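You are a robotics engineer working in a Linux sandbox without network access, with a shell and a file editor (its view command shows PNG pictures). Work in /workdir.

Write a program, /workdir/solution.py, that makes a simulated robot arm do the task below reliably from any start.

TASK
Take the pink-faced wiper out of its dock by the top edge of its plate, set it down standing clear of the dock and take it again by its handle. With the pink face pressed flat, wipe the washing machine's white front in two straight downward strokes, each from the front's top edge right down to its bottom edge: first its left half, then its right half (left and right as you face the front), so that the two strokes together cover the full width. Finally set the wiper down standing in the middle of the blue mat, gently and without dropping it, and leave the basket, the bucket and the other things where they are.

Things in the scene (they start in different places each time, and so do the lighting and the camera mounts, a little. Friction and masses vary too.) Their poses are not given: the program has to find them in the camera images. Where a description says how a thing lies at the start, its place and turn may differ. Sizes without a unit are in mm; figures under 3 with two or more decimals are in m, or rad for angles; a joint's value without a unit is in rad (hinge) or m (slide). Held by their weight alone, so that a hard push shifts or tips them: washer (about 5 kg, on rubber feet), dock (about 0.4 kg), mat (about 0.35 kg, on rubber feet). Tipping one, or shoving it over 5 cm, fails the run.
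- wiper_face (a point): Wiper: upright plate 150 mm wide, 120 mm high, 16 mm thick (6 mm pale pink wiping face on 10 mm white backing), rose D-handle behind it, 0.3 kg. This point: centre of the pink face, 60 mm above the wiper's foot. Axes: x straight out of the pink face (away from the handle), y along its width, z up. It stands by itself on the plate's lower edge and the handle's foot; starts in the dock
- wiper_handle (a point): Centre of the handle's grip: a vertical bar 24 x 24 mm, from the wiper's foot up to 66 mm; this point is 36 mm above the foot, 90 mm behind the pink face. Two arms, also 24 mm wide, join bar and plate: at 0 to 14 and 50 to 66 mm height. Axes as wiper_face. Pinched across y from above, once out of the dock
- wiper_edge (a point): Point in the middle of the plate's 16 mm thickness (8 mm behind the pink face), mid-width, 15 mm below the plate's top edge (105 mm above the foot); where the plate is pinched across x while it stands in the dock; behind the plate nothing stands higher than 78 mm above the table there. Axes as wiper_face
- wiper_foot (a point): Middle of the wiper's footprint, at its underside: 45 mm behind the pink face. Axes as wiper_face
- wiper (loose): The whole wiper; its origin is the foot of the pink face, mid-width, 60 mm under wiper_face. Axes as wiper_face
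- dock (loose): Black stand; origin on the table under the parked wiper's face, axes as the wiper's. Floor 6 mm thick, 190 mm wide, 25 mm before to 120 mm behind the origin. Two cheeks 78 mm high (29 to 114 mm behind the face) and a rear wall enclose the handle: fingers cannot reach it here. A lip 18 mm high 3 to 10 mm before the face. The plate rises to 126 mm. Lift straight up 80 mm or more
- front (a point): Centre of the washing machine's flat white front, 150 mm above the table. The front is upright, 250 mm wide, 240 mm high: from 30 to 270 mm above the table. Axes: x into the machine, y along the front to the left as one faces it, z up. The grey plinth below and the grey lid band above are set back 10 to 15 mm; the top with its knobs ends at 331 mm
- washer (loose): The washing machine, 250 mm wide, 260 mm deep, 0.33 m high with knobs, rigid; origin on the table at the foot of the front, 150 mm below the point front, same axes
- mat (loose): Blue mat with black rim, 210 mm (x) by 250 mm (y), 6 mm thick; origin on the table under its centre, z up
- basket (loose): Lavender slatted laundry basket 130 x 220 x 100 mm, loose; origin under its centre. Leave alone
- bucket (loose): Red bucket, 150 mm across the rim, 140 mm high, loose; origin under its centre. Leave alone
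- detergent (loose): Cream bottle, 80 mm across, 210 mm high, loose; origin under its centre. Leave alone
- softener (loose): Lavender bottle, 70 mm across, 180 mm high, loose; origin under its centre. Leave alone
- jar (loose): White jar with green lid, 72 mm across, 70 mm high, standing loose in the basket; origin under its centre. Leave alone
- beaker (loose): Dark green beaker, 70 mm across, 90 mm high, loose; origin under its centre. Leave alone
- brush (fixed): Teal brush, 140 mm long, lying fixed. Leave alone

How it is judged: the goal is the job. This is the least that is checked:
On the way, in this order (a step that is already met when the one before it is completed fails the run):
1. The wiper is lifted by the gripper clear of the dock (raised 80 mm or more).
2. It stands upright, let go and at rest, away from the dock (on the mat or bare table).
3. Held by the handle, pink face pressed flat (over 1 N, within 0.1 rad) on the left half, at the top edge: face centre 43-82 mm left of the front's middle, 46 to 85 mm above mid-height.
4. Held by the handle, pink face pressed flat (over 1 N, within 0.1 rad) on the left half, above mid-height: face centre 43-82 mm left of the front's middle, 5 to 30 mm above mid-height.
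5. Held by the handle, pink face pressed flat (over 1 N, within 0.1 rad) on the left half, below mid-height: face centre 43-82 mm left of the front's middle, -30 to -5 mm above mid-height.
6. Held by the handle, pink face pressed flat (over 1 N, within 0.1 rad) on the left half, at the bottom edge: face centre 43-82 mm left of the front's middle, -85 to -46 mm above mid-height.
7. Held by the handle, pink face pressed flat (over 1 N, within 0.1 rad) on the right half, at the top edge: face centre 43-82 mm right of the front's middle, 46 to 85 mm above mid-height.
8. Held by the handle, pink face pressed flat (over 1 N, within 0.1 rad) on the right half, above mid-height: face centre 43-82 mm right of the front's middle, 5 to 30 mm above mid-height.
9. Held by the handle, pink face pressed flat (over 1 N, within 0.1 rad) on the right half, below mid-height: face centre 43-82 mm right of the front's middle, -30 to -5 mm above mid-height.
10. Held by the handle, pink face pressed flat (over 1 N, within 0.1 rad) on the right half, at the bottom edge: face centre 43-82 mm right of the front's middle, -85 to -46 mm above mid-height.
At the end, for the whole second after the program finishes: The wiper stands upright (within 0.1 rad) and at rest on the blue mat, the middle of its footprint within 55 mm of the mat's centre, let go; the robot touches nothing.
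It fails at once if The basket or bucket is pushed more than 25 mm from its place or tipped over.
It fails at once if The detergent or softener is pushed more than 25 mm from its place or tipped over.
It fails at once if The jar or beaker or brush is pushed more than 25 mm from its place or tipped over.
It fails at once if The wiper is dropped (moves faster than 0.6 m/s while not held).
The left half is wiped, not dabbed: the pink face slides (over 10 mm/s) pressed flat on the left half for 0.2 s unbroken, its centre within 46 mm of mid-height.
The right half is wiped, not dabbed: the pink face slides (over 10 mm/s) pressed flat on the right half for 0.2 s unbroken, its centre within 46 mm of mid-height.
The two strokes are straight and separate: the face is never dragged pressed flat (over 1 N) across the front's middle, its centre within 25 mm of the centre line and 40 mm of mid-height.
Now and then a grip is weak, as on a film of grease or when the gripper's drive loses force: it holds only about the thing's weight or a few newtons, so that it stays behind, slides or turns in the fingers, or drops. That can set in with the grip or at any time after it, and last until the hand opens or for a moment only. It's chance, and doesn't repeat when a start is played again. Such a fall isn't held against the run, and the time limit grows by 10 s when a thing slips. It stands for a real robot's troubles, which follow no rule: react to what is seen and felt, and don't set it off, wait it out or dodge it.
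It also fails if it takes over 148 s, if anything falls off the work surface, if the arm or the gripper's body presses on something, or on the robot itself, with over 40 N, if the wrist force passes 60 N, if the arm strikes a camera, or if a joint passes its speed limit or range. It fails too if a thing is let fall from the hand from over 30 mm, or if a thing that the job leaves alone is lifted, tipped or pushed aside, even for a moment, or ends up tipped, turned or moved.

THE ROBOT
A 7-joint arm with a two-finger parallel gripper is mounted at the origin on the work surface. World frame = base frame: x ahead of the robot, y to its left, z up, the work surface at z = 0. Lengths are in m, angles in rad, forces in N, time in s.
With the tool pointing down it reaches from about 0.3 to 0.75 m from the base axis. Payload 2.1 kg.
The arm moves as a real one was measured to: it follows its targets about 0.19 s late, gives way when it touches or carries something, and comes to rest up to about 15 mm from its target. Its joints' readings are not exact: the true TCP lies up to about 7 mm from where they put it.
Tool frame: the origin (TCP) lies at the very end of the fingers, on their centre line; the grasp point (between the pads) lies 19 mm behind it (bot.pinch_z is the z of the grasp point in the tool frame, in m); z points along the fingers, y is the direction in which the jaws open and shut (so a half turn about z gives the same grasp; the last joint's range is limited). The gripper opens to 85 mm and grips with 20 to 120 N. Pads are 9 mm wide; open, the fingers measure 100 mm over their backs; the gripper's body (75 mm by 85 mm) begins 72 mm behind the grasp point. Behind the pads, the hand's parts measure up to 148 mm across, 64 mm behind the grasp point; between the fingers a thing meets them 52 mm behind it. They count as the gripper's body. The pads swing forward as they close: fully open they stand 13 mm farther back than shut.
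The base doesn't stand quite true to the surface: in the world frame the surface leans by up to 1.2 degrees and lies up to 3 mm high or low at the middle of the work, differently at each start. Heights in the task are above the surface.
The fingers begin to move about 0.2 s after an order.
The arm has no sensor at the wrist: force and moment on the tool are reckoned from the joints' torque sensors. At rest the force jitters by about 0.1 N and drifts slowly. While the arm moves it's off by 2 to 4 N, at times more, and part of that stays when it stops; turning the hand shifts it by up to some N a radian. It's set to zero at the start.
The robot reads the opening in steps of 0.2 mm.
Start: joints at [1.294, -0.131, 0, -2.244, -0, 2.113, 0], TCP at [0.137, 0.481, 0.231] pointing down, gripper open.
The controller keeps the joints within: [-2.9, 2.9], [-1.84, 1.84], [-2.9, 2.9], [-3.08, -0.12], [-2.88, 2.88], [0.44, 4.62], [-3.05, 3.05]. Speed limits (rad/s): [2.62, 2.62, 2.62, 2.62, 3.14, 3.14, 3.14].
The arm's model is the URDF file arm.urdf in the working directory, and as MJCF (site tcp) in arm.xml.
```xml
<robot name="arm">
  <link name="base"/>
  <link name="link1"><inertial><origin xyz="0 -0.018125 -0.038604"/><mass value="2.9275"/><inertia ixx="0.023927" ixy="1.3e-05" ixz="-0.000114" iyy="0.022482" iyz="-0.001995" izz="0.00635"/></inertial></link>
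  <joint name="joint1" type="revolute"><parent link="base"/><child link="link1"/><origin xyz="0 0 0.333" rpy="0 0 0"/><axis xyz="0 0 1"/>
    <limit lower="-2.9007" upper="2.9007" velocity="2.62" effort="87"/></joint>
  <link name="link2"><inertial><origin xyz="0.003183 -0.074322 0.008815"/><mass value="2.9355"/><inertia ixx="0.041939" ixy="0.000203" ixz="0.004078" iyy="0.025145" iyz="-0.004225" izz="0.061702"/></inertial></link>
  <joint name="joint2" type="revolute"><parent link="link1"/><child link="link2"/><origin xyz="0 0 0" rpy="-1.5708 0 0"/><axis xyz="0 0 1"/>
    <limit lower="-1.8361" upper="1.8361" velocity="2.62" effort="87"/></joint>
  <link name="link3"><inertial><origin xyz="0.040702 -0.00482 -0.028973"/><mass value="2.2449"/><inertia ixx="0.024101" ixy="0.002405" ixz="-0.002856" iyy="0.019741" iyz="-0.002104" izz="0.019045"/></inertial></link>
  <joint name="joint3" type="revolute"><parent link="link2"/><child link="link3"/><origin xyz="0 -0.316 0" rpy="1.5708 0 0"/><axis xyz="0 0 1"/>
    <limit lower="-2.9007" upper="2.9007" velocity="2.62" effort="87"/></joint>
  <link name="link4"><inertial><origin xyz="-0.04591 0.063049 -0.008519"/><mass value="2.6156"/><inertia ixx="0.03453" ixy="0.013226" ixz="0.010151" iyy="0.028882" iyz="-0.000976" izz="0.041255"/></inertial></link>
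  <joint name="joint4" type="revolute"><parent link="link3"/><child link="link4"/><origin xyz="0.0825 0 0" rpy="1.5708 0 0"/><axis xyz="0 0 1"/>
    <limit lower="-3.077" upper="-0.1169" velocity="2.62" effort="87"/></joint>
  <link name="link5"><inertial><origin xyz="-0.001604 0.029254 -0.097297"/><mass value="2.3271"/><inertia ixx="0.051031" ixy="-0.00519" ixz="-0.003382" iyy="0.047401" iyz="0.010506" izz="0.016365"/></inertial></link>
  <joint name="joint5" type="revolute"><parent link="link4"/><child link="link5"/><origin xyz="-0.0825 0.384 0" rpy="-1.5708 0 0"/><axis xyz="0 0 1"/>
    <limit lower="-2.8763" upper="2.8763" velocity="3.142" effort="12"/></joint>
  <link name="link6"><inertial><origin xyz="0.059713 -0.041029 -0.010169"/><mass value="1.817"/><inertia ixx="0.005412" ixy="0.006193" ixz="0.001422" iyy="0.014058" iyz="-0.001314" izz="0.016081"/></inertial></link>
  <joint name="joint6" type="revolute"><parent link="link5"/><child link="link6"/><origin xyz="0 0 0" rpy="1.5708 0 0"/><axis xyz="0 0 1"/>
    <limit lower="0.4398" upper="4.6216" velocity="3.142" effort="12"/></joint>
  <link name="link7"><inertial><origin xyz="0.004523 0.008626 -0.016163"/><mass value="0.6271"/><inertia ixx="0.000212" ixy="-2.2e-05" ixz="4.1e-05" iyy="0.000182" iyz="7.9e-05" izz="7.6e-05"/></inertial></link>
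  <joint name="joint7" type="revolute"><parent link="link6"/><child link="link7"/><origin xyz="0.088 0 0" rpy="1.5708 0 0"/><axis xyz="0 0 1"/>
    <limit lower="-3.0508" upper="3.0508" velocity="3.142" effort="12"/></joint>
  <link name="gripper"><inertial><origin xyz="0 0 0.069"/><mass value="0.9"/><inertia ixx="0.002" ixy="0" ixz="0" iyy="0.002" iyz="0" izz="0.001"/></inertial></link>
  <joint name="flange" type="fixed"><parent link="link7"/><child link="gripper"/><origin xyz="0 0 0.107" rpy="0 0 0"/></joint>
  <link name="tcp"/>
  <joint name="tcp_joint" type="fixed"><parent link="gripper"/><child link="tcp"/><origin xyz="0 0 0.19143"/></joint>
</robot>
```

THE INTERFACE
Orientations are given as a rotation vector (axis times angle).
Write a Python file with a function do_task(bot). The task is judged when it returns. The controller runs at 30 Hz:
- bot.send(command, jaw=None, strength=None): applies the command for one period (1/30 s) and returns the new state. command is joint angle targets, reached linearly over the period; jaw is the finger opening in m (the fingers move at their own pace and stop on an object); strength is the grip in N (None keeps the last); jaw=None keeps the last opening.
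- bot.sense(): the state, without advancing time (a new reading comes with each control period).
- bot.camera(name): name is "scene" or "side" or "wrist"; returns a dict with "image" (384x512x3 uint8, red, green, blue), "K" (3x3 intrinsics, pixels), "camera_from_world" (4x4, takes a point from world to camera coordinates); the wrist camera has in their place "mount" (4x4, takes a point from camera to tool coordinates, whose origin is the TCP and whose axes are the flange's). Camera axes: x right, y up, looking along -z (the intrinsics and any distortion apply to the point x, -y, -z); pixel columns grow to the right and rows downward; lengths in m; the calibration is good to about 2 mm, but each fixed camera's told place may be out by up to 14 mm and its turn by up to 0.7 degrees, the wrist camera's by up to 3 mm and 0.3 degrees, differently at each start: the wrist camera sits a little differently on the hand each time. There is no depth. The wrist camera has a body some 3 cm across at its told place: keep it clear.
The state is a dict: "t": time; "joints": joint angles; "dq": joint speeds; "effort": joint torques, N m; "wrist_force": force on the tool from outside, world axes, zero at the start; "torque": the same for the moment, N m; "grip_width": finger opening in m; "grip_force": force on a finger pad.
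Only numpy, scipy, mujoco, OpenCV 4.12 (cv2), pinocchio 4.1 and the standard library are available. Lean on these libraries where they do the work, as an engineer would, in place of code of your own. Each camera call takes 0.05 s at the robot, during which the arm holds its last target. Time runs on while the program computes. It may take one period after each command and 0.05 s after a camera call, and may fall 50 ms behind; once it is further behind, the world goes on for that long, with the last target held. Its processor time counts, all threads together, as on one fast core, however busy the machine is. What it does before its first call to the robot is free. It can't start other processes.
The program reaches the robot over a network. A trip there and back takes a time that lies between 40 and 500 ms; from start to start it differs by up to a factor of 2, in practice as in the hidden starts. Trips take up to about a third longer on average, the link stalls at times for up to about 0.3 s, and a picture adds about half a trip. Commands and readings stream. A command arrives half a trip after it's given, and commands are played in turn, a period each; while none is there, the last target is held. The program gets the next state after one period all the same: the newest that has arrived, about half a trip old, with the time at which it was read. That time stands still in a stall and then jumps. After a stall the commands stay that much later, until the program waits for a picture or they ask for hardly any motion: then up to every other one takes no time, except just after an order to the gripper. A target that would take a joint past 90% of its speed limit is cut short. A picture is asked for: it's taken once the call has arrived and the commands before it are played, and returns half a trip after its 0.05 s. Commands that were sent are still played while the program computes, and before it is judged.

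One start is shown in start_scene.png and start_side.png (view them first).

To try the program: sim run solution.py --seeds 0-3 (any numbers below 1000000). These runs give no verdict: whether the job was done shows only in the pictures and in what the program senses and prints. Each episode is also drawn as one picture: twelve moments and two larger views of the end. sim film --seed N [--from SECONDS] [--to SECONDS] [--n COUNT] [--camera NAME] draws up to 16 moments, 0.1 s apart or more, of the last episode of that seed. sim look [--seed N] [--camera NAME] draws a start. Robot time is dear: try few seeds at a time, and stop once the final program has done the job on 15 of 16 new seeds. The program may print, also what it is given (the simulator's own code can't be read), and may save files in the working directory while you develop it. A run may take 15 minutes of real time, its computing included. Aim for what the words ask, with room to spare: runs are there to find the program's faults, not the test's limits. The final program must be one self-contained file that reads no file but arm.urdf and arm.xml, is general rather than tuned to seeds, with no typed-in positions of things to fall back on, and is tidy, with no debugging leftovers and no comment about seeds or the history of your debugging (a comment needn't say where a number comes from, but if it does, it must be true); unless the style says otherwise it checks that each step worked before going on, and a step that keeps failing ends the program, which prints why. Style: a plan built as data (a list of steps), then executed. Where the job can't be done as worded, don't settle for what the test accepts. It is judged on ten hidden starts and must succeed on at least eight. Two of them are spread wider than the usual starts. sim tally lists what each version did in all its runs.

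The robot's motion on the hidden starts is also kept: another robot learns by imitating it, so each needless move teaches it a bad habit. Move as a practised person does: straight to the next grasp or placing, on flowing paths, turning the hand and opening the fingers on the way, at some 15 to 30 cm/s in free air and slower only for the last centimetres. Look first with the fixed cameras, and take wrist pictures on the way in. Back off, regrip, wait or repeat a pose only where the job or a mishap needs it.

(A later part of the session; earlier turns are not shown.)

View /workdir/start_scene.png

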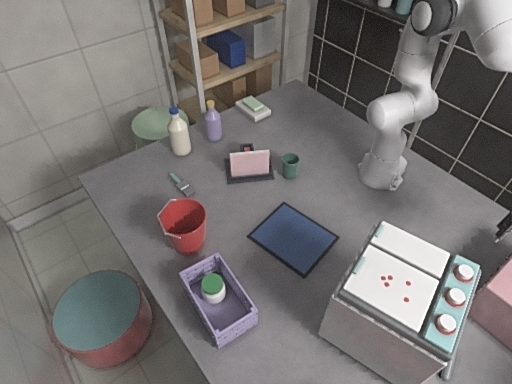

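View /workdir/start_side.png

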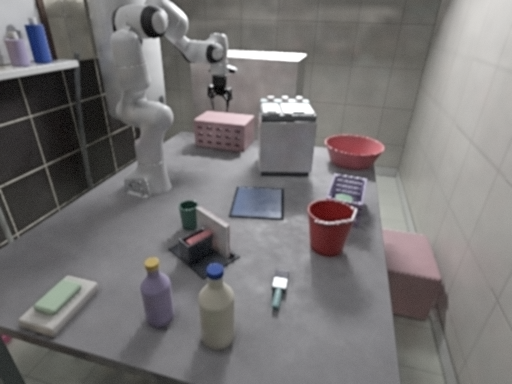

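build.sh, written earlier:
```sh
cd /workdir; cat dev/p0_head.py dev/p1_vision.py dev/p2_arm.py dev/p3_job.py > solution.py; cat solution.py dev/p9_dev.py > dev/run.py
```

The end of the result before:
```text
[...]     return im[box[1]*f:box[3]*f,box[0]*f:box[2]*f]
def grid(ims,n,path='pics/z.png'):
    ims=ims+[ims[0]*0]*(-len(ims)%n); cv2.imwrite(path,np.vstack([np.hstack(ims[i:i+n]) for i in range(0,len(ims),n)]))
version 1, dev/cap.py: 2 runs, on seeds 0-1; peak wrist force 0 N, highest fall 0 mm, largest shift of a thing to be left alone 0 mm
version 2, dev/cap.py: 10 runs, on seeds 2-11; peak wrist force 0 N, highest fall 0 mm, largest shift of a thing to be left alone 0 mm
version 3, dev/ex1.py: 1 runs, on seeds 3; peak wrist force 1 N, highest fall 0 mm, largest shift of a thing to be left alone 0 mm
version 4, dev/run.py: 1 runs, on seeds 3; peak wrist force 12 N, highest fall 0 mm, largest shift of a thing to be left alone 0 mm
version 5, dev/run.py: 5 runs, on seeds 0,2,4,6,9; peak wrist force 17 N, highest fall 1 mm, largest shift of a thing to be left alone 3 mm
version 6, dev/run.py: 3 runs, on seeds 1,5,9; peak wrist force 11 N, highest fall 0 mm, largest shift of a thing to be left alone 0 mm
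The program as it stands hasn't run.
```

```bash
cd /workdir && grep -n "class Edges" -A42 dev/p1_vision.py | tail -22; python3 dev/t7.py; ls data; cat dev/show.py
```

View /workdir/pics/z.png

```text
273-        offsets = spread(reach + 1, 0.5)
274-        self.offsets = offsets[1:-1]
275-        self.strength = np.zeros((0, len(self.offsets)))
276-        if real.any():
277-            line = self.pixels[:, None] + offsets[:, None] * self.across[:, None]
278-            profile = sum(sample(view.tones, line + s * along[real, None]) for s in (-1, 1)) / 2
279-            slope = profile[:, 2:] - profile[:, :-2]
280-            sign = (np.sign(rank[1] - rank[0]) * (rank.min(0) < 2))[real]
281-            self.strength = (norm(slope) * (slope[..., 0] * sign[:, None] >= 0)
282-                             * view.contains(line[:, 1:-1], 2))
283-
284-    def moved(self, T):
285-        """How far across their edges the samples move if the body is at T."""
286-        return ((self.view.project(apply(T, self.points)) - self.pixels) * self.across).sum(1)
287-
288-    def votes(self, moves, slack):
289-        """Support from the image, within slack pixels, for each row of moves."""
290-        width = len(self.offsets)
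291-        support = maximum_filter1d(self.strength / (self.strength + 12), 1 + 2 * int(2 * slack))
292-        support[:, [0, -1]] = 0
293-        k = np.clip((2 * moves + (width // 2 + 0.5)).astype(int), 0, width - 1)
294-        return support.take(k + width * np.arange(len(support))).sum(1)
armfit.npy
ex1.pkl
r0_0.pkl
r1_0.pkl
r2_0.pkl
r3_0.pkl
r4_0.pkl
r5_0.pkl
r6_0.pkl
r9_0.pkl
r9_1.pkl
s0.pkl
s1.pkl
s10.pkl
s11.pkl
s2.pkl
s3.pkl
s4.pkl
s5.pkl
s6.pkl
s7.pkl
s8.pkl
s9.pkl
import sys; sys.path.insert(0,'dev'); sys.path.insert(0,'.')
import pickle,cv2,numpy as np; from plot import plot; import solution as S
L=pickle.load(open(f'data/{sys.argv[1]}.pkl','rb')); K=S.Kinematics(); tk=L['ticks']
t=np.array([k['s']['t'] for k in tk]); T=[K.forward(k['s']['joints']) for k in tk]; G=[k['goal'] for k in tk]
P=np.array([a[:3,3] for a in T]); Pg=np.array([a[:3,3] for a in G]); q=np.array([k['s']['joints'] for k in tk]); qr=np.array([k['q'] for k in tk])
cuts=sorted(set([p[3] for p in L['pics']]+[len(tk)])); E=[]
for i in range(len(tk)):
    lo=max(0,i-24); j=lo+np.argmin(np.linalg.norm(Pg[lo:i+1]-P[i],axis=1)+.05*np.linalg.norm(qr[lo:i+1]-q[i],axis=1)); 
    e=S.difference(T[i],G[j]); d=Pg[min(j+1,len(tk)-1)]-Pg[max(j-1,0)]
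    if np.linalg.norm(d)>.002: d/=np.linalg.norm(d); e[:3]-=d*(d@e[:3])
    E.append(e)
E=np.array(E); V=[]
for k in tk: a=K.forward(k['s']['joints']); V.append(np.linalg.norm(K.jacobian(a[:3,3])[:3]@k['s']['dq']))
m=np.ones(len(t),bool)
if len(sys.argv)>2: m=(t>float(sys.argv[2]))&(t<float(sys.argv[3]))
g=lambda n:np.array([k['s'][n] for k in tk])[m]
plot([('p',t[m],P[m]),('speed',t[m],np.array(V)[m]),('err mm',t[m],E[m,:3]*1e3),('rot err',t[m],E[m,3:]),('F',t[m],g('wrist_force')),('T',t[m],g('torque')),('grip',t[m],np.c_[g('grip_width')*1e3,g('grip_force')])],'pics/z.png',H=190)
ims=[p[1]['image'][...,::-1].copy() for p in L['pics']]
for im,p in zip(ims,L['pics']): cv2.putText(im,'%.1f'%p[2]['t'],(5,20),0,.6,(0,255,255),2)
ims=ims[2:]; ims+=[ims[0]*0]*(-len(ims)%4)
cv2.imwrite('pics/z2.png',np.vstack([np.hstack(ims[i:i+4]) for i in range(0,len(ims),4)]))
```

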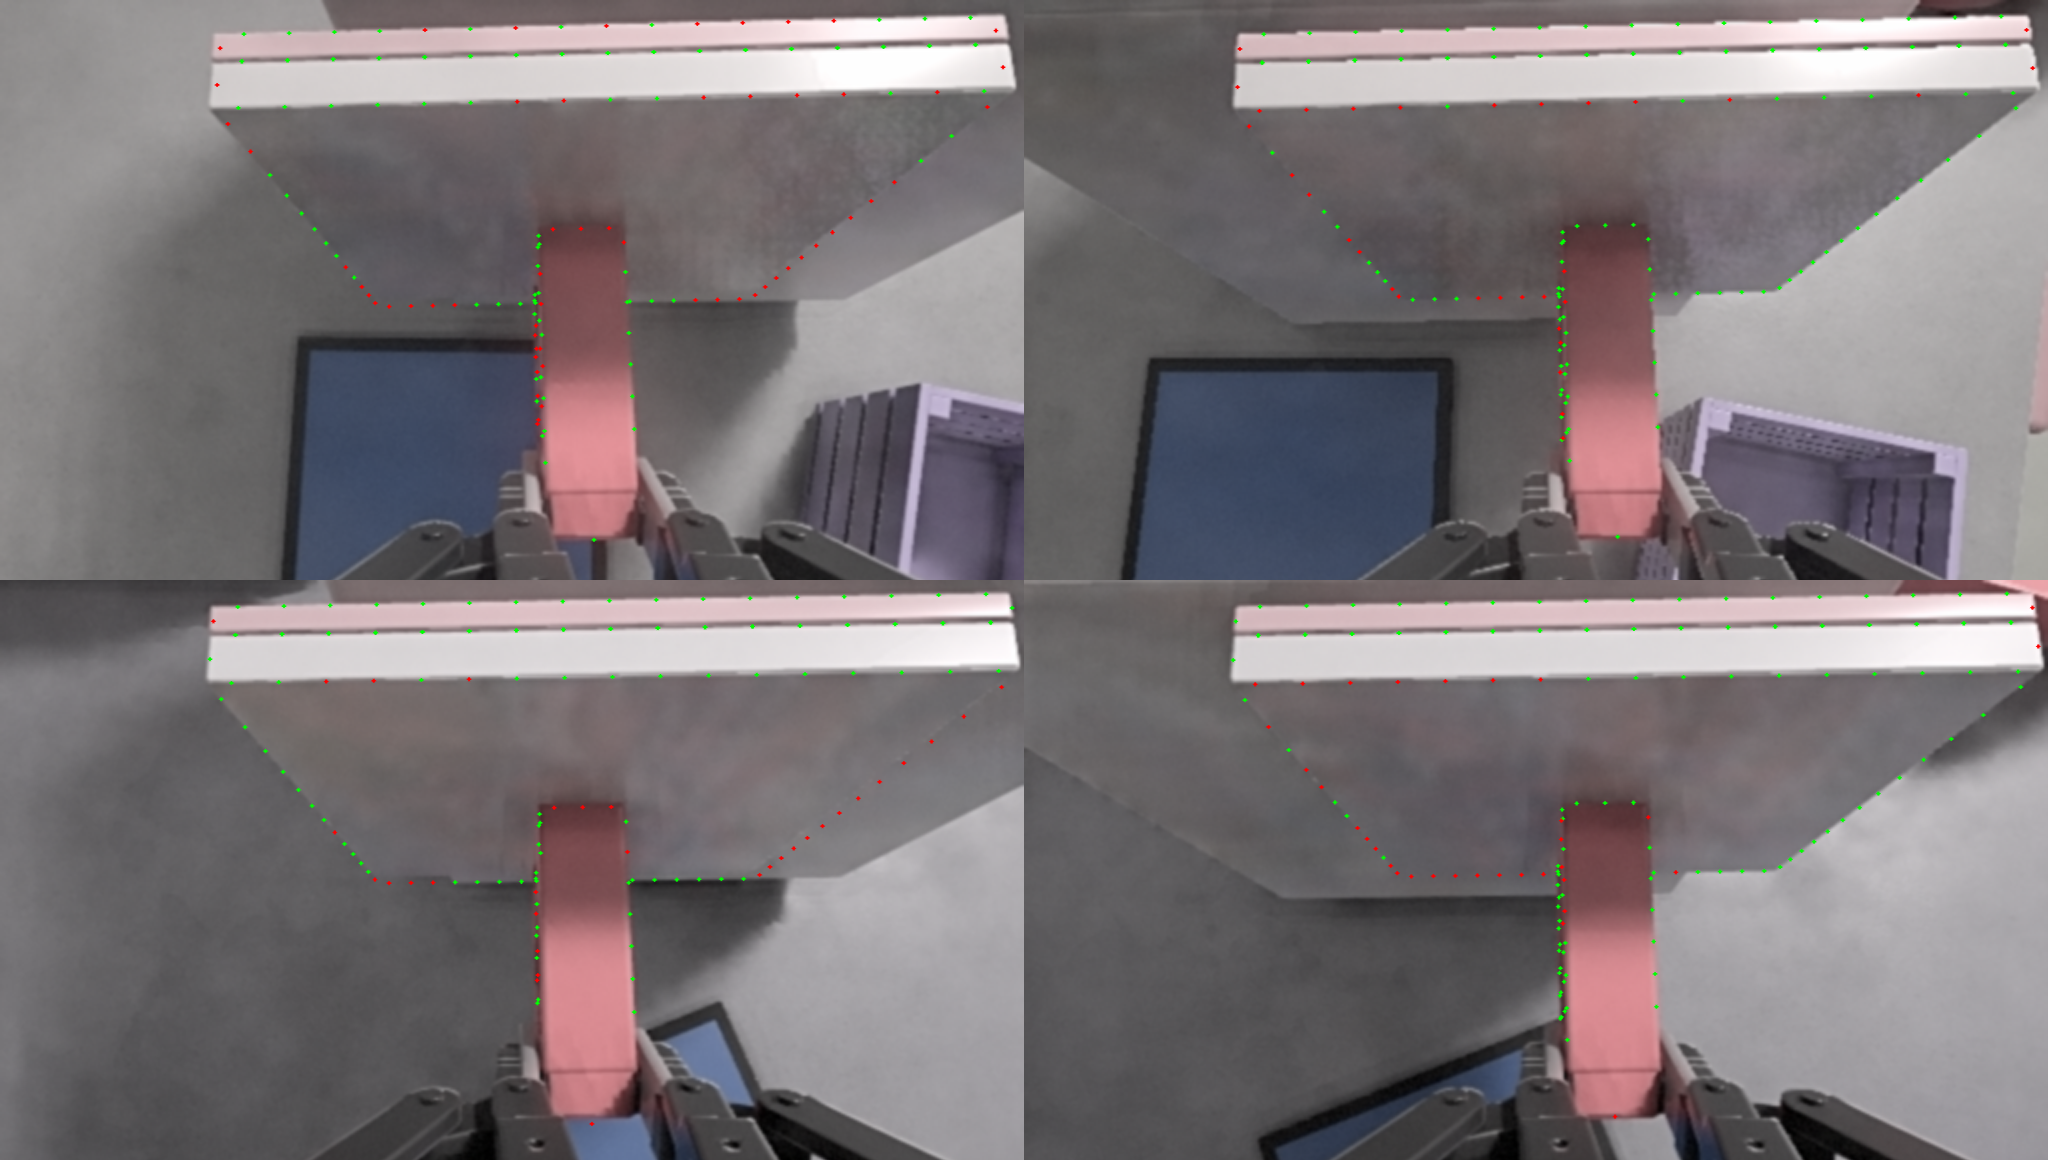

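```bash
cd /workdir && python3 - <<'E'
import re
p='dev/p1_vision.py'; s=open(p).read()
s=s.replace('''    def __init__(self, boxes, step=12):''','''    def __init__(self, boxes, step, least=1):''')
s=s.replace("counts = np.maximum(1, np.round(1000 * (hi - lo) / step))","counts = np.maximum(least, np.round(1000 * (hi - lo) / step))")
s=s.replace('''WIPER = Body([(PINK, -6, 0, -75, 75, 0, 120), (WHITE, -16, -6, -75, 75, 0, 120),
              (ROSE, -102, -78, -12, 12, 0, 66), (ROSE, -78, -16, -12, 12, 0, 14),
              (ROSE, -78, -16, -12, 12, 50, 66)], step=9)
''','''WIPER_BOXES = [(PINK, -6, 0, -75, 75, 0, 120), (WHITE, -16, -6, -75, 75, 0, 120),
               (ROSE, -102, -78, -12, 12, 0, 66), (ROSE, -78, -16, -12, 12, 0, 14),
               (ROSE, -78, -16, -12, 12, 50, 66)]
WIPER = Body(WIPER_BOXES, step=9)
HELD_WIPER = Body(WIPER_BOXES, step=11, least=5)  # close up, its short edges are the crispest
''')
s=s.replace("parts = {WIPER: inverse(pads) @ view.tool @ in_hand}","parts = {HELD_WIPER: inverse(pads) @ view.tool @ in_hand}")
s=s.replace("return quality, inverse(view.tool) @ pads @ T @ parts[WIPER]","return quality, inverse(view.tool) @ pads @ T @ parts[HELD_WIPER]")
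open(p,'w').write(s)
E
sh dev/build.sh
cat > dev/t8.py <<'E'
from lib import *
ims=[]
for n in ('r9_1','r5_0','r1_0','r0_0','r2_0','r4_0','r6_0','r9_0'):
    L=load(n); h=.045 if n in('r9_1','r5_0','r1_0') else .038
    for i,p in enumerate(L['pics']):
        w=p[2]['grip_width']
        if p[0]!='wrist' or w>.04: continue
        v=view(p); hand={hand_outline(w):v.tool}
        c=[inverse(handle_grip(.38,h).tool)] if w>.019 else [inverse(g.tool) for g in EDGE_GRIPS]
        t=time.time(); rs=[(wiper_in_hand(v,g,hand),g) for g in c[:]]; (q,T),g=max(rs,key=lambda r:r[0][0])
        print(n,i,'q %.2f'%q,difference(T@inverse(g)@pose(-PINCH*Z),pose(-PINCH*Z)),'%.2fs'%(time.time()-t))
E
python3 dev/t8.py
```

```text
r9_1 3 q 0.86 [-0.0012 -0.0013  0.0021  0.0036 -0.0051  0.004 ] 0.29s
r9_1 5 q 0.77 [ 0.0009 -0.0012  0.0013 -0.002   0.0003 -0.0088] 0.03s
r9_1 6 q 0.81 [ 0.001  -0.0011  0.0011 -0.0003  0.0021 -0.0088] 0.03s
r9_1 7 q 0.87 [ 0.0012 -0.001   0.0005 -0.0029  0.0056 -0.0085] 0.03s
r5_0 3 q 0.84 [ 0.0013 -0.0005  0.0019 -0.0011 -0.0073 -0.0006] 0.30s
r5_0 5 q 0.76 [ 0.0014 -0.0004 -0.0024  0.007   0.0295  0.0006] 0.03s
r5_0 6 q 0.85 [ 0.0005 -0.0006  0.0003 -0.003   0.0021 -0.0027] 0.03s
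r5_0 7 q 0.88 [ 0.0004 -0.0005  0.0002 -0.003   0.0029 -0.0026] 0.03s
r1_0 3 q 0.83 [-0.0006  0.0023  0.0015 -0.0036 -0.0024  0.0037] 0.35s
r1_0 5 q 0.84 [ 0.0016  0.0019  0.0015 -0.0049 -0.0037  0.0131] 0.03s
r1_0 6 q 0.90 [ 0.0018  0.002   0.0014 -0.0016 -0.0003  0.0145] 0.03s
r1_0 7 q 0.90 [ 0.0017  0.0019  0.0013 -0.0019  0.0001  0.0134] 0.03s
r0_0 4 q 0.74 [-0.0029 -0.0007 -0.0015 -0.0005  0.0155 -0.0005] 0.03s
r0_0 5 q 0.88 [-0.0028 -0.0007 -0.0016 -0.0019  0.015  -0.0013] 0.03s
r0_0 6 q 0.84 [-0.0024 -0.0005 -0.0009 -0.0054  0.0077  0.0014] 0.03s
r2_0 4 q 0.84 [-0.0032 -0.0002 -0.002   0.0027  0.0083 -0.0024] 0.40s
r2_0 5 q 0.89 [-0.0033 -0.0001 -0.0017  0.0003  0.0053 -0.0026] 0.03s
r2_0 6 q 0.89 [-0.0033 -0.0001 -0.0018 -0.0011  0.0051 -0.0029] 0.03s
r4_0 4 q 0.87 [-0.002   0.0002 -0.0009  0.0027  0.0108  0.0036] 0.03s
r4_0 5 q 0.87 [-0.0017  0.0002 -0.0014  0.0009  0.0122  0.003 ] 0.03s
r4_0 6 q 0.86 [-0.002   0.0001 -0.001   0.0007  0.0115  0.0025] 0.03s
r6_0 4 q 0.74 [-0.0036 -0.0004 -0.0009  0.0032  0.0153  0.0002] 0.03s
r6_0 5 q 0.83 [-0.0035 -0.0006 -0.001  -0.0001  0.0124 -0.0021] 0.03s
r6_0 6 q 0.84 [-0.0036 -0.0005 -0.001  -0.0007  0.0117  0.0003] 0.03s
r9_0 4 q 0.58 [-0.0204 -0.0003 -0.0231  0.0091  0.8439 -0.004 ] 0.49s
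r9_0 5 q 0.82 [-0.0029 -0.0009 -0.0003  0.0007  0.0146 -0.0057] 0.03s
r9_0 6 q 0.77 [-0.0024 -0.0006  0.0001 -0.0024  0.0091 -0.0032] 0.03s
```

```bash
cd /workdir && cat > dev/t7.py <<'E'
from lib import *
ims=[]
for n,i,h in (('r5_0',5,.045),('r9_0',4,.038),('r2_0',4,.038),('r0_0',4,.038)):
    L=load(n); v=view(L['pics'][i]); hand={hand_outline(.022):v.tool}; g=inverse(handle_grip(.38,h).tool)
    pads = v.tool @ pose(-PINCH * Z, np.pi / 2 * X)
    camera, others = inverse(pads) @ v.pose, seen_from(pads, hand)
    parts = {HELD_WIPER: inverse(pads) @ v.tool @ g}
    T = edge_vote(v, camera, parts, np.eye(4), SLIP_MOVES, others); print(difference(T,np.eye(4)))
    q, T = rigid_fit(v, camera, parts, T, [0.005, 0.005, 0.003, 0.01, 0.01, 0.05],(4, 3, 2), others); print(q,difference(T,np.eye(4)))
    ims.append(draw(v,seen_from(v.pose,{**hand,HELD_WIPER:pads@T@parts[HELD_WIPER]}),2,(0,0,512,290),24))
grid(ims,2)
E
python3 dev/t7.py
```

View /workdir/pics/z.png

```text
[ 0.0015 -0.0023  0.0005  0.     -0.     -0.03  ]
0.7605633802816901 [ 0.0014 -0.0024  0.0004  0.007   0.0006 -0.0295]
[ 0.     -0.003   0.0005  0.     -0.     -0.105 ]
0.49514563106796117 [-0.0005 -0.0046  0.0008 -0.0021 -0.0031 -0.1079]
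[0.0008 0.0083 0.0005 0.     0.     0.015 ]
0.5379310344827586 [ 0.001   0.0095  0.0004  0.0008 -0.0035  0.0137]
[-0.003  -0.0015  0.0005  0.     -0.     -0.015 ]
0.7373737373737373 [-0.0029 -0.0015  0.0007 -0.0005 -0.0005 -0.0155]
```

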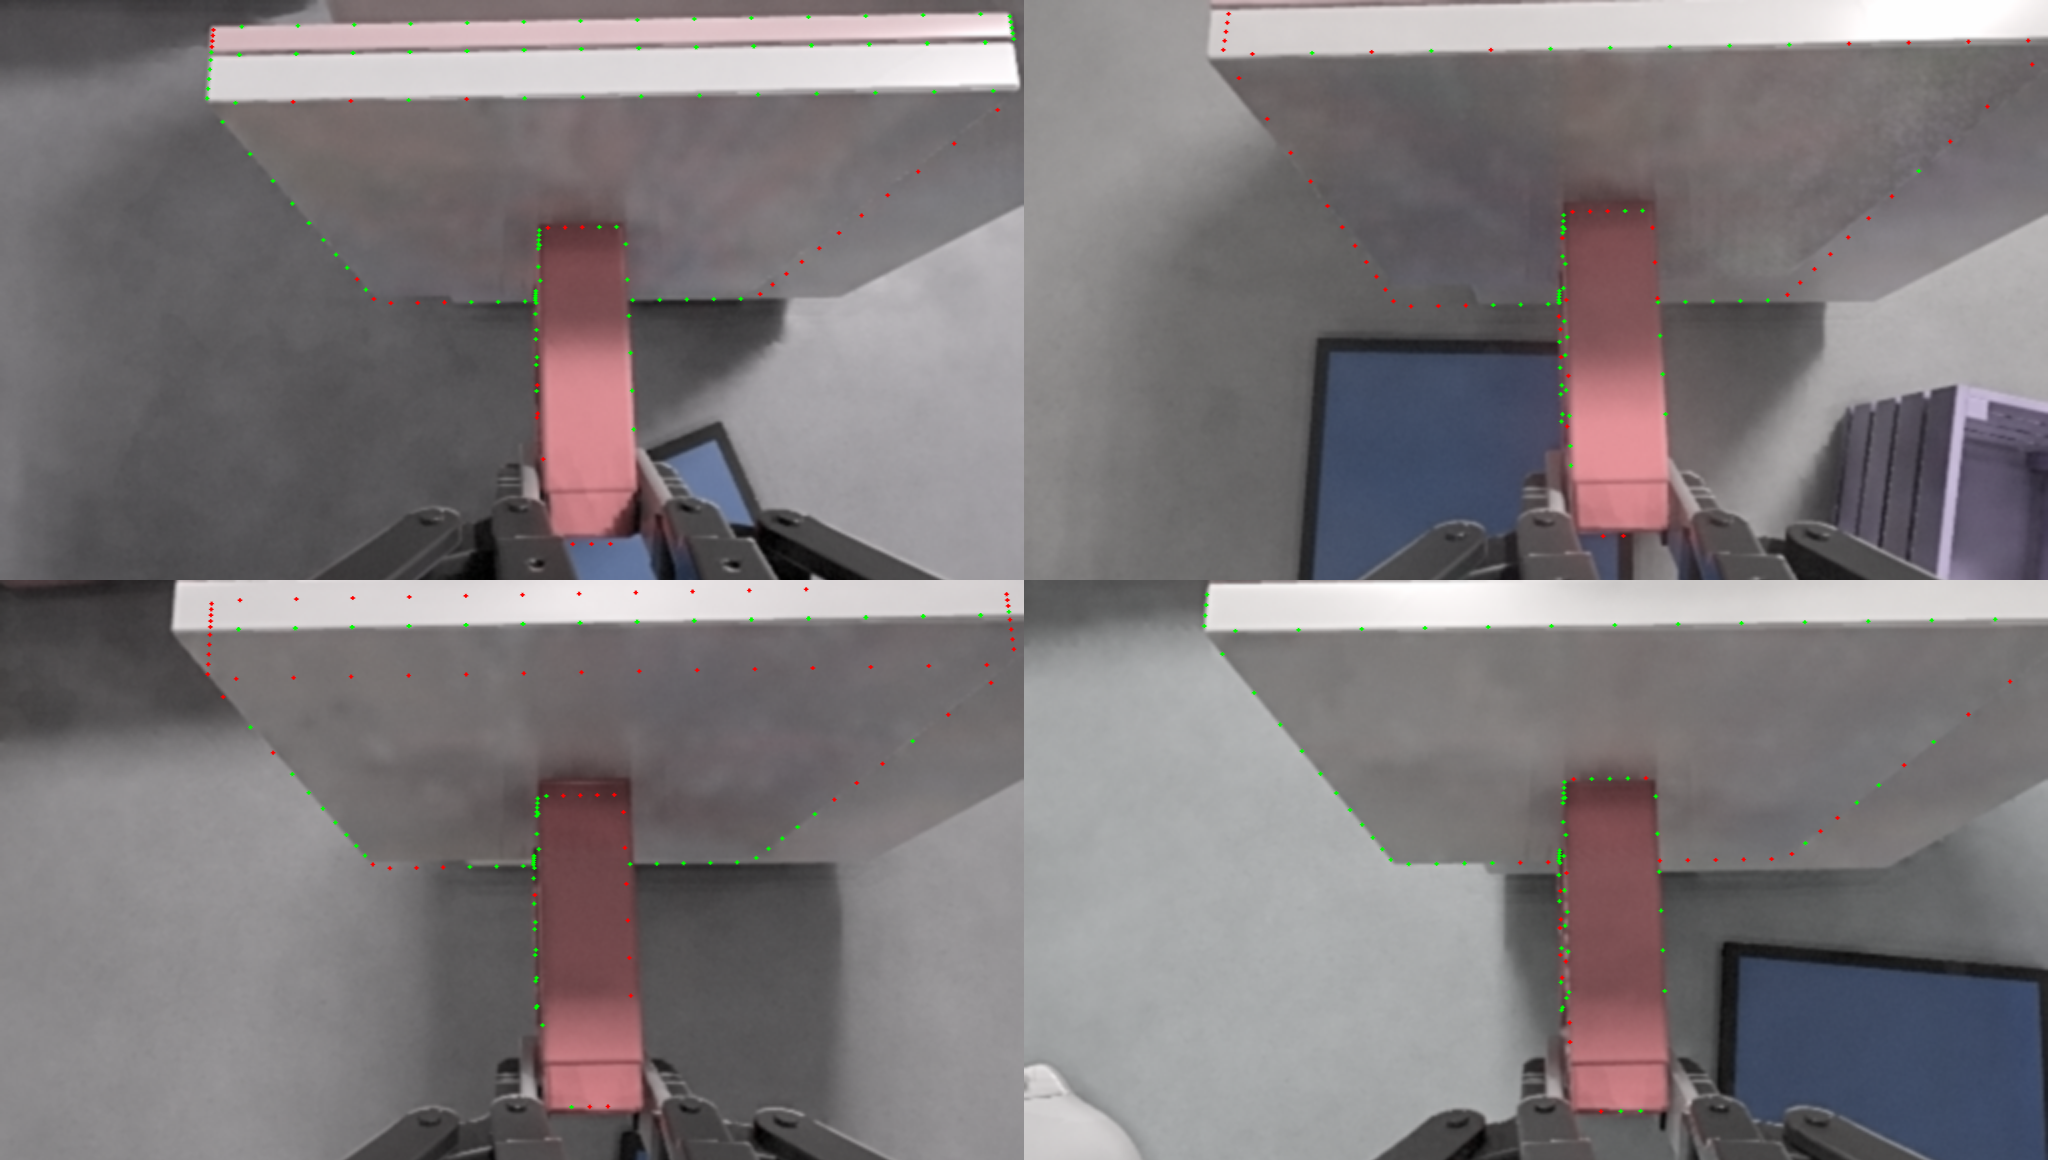

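```bash
cd /workdir && python3 - <<'E'
p='dev/p1_vision.py'; s=open(p).read()
s=s.replace('''    def __init__(self, boxes, step, least=1):''','''    def __init__(self, boxes, step, least=1, edges_above=-1):''')
s=s.replace("edges += [(*p, *axis) for p in grid(ticks, ends)]","edges += [(*p, *axis) for p in grid(ticks, ends) if p[2] > edges_above]")
s=s.replace('''HELD_WIPER = Body(WIPER_BOXES, step=11, least=5)  # close up, its short edges are the crispest
''','''# In the hand its short edges are crisp, but its lower edge is easily taken for the washer's.
HELD_WIPER = Body(WIPER_BOXES, step=11, least=5, edges_above=0)
''')
open(p,'w').write(s)
E
sh dev/build.sh; python3 dev/t8.py
```

```text
r9_1 3 q 0.84 [-0.0011 -0.0013  0.0023  0.0029 -0.0046  0.0042] 0.27s
r9_1 5 q 0.80 [ 0.0008 -0.0011  0.0015 -0.0016 -0.0021 -0.0086] 0.03s
r9_1 6 q 0.81 [ 0.0009 -0.0011  0.0014 -0.0001 -0.001  -0.0085] 0.03s
r9_1 7 q 0.87 [ 0.0011 -0.001   0.0006 -0.0026  0.0051 -0.0085] 0.03s
r5_0 3 q 0.81 [ 0.0013 -0.0005  0.0019 -0.001  -0.006  -0.    ] 0.27s
r5_0 5 q 0.86 [ 0.0005 -0.0006  0.     -0.0019  0.0044 -0.0029] 0.03s
r5_0 6 q 0.85 [ 0.0004 -0.0006  0.0007 -0.0025 -0.0011 -0.0026] 0.03s
r5_0 7 q 0.86 [ 0.0004 -0.0005  0.0004 -0.0027  0.0014 -0.0029] 0.03s
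r1_0 3 q 0.84 [-0.0006  0.0023  0.001  -0.0011 -0.0043  0.0039] 0.30s
r1_0 5 q 0.85 [ 0.0015  0.0019  0.0019 -0.0059 -0.0072  0.0128] 0.03s
r1_0 6 q 0.88 [ 0.0017  0.002   0.0014 -0.0006 -0.0001  0.0144] 0.03s
r1_0 7 q 0.89 [ 0.0017  0.0019  0.0012 -0.0027  0.0006  0.0135] 0.03s
r0_0 4 q 0.82 [-0.0029 -0.0007 -0.0015 -0.0006  0.016  -0.0008] 0.02s
r0_0 5 q 0.88 [-0.0027 -0.0007 -0.0018 -0.0013  0.0181 -0.0014] 0.03s
r0_0 6 q 0.85 [-0.0027 -0.0008 -0.0017 -0.0018  0.0172 -0.0022] 0.02s
r2_0 4 q 0.87 [-0.0034 -0.0002 -0.0015  0.0004  0.004  -0.0031] 0.03s
r2_0 5 q 0.89 [-0.0033 -0.0001 -0.0017  0.0004  0.0062 -0.0024] 0.02s
r2_0 6 q 0.85 [-0.0033 -0.0002 -0.0019  0.      0.0061 -0.0035] 0.03s
r4_0 4 q 0.88 [-0.0019  0.0002 -0.0011  0.0024  0.0131  0.0034] 0.02s
r4_0 5 q 0.90 [-0.0016  0.0002 -0.0016  0.0012  0.0168  0.0031] 0.03s
r4_0 6 q 0.88 [-0.0018  0.0001 -0.0013  0.0014  0.0151  0.0022] 0.02s
r6_0 4 q 0.80 [-0.0035 -0.0004 -0.0011  0.0032  0.0193  0.0005] 0.02s
r6_0 5 q 0.81 [-0.0033 -0.0005 -0.0014  0.0006  0.0183 -0.0023] 0.03s
r6_0 6 q 0.83 [-0.0035 -0.0005 -0.0011 -0.0004  0.0139  0.0002] 0.03s
r9_0 4 q 0.67 [-0.0027 -0.0013 -0.0002  0.0002  0.0288 -0.0084] 0.03s
r9_0 5 q 0.84 [-0.0029 -0.0009 -0.0002  0.0002  0.0135 -0.0058] 0.03s
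r9_0 6 q 0.73 [-0.0024 -0.0006  0.0001 -0.0022  0.0098 -0.0025] 0.03s
```

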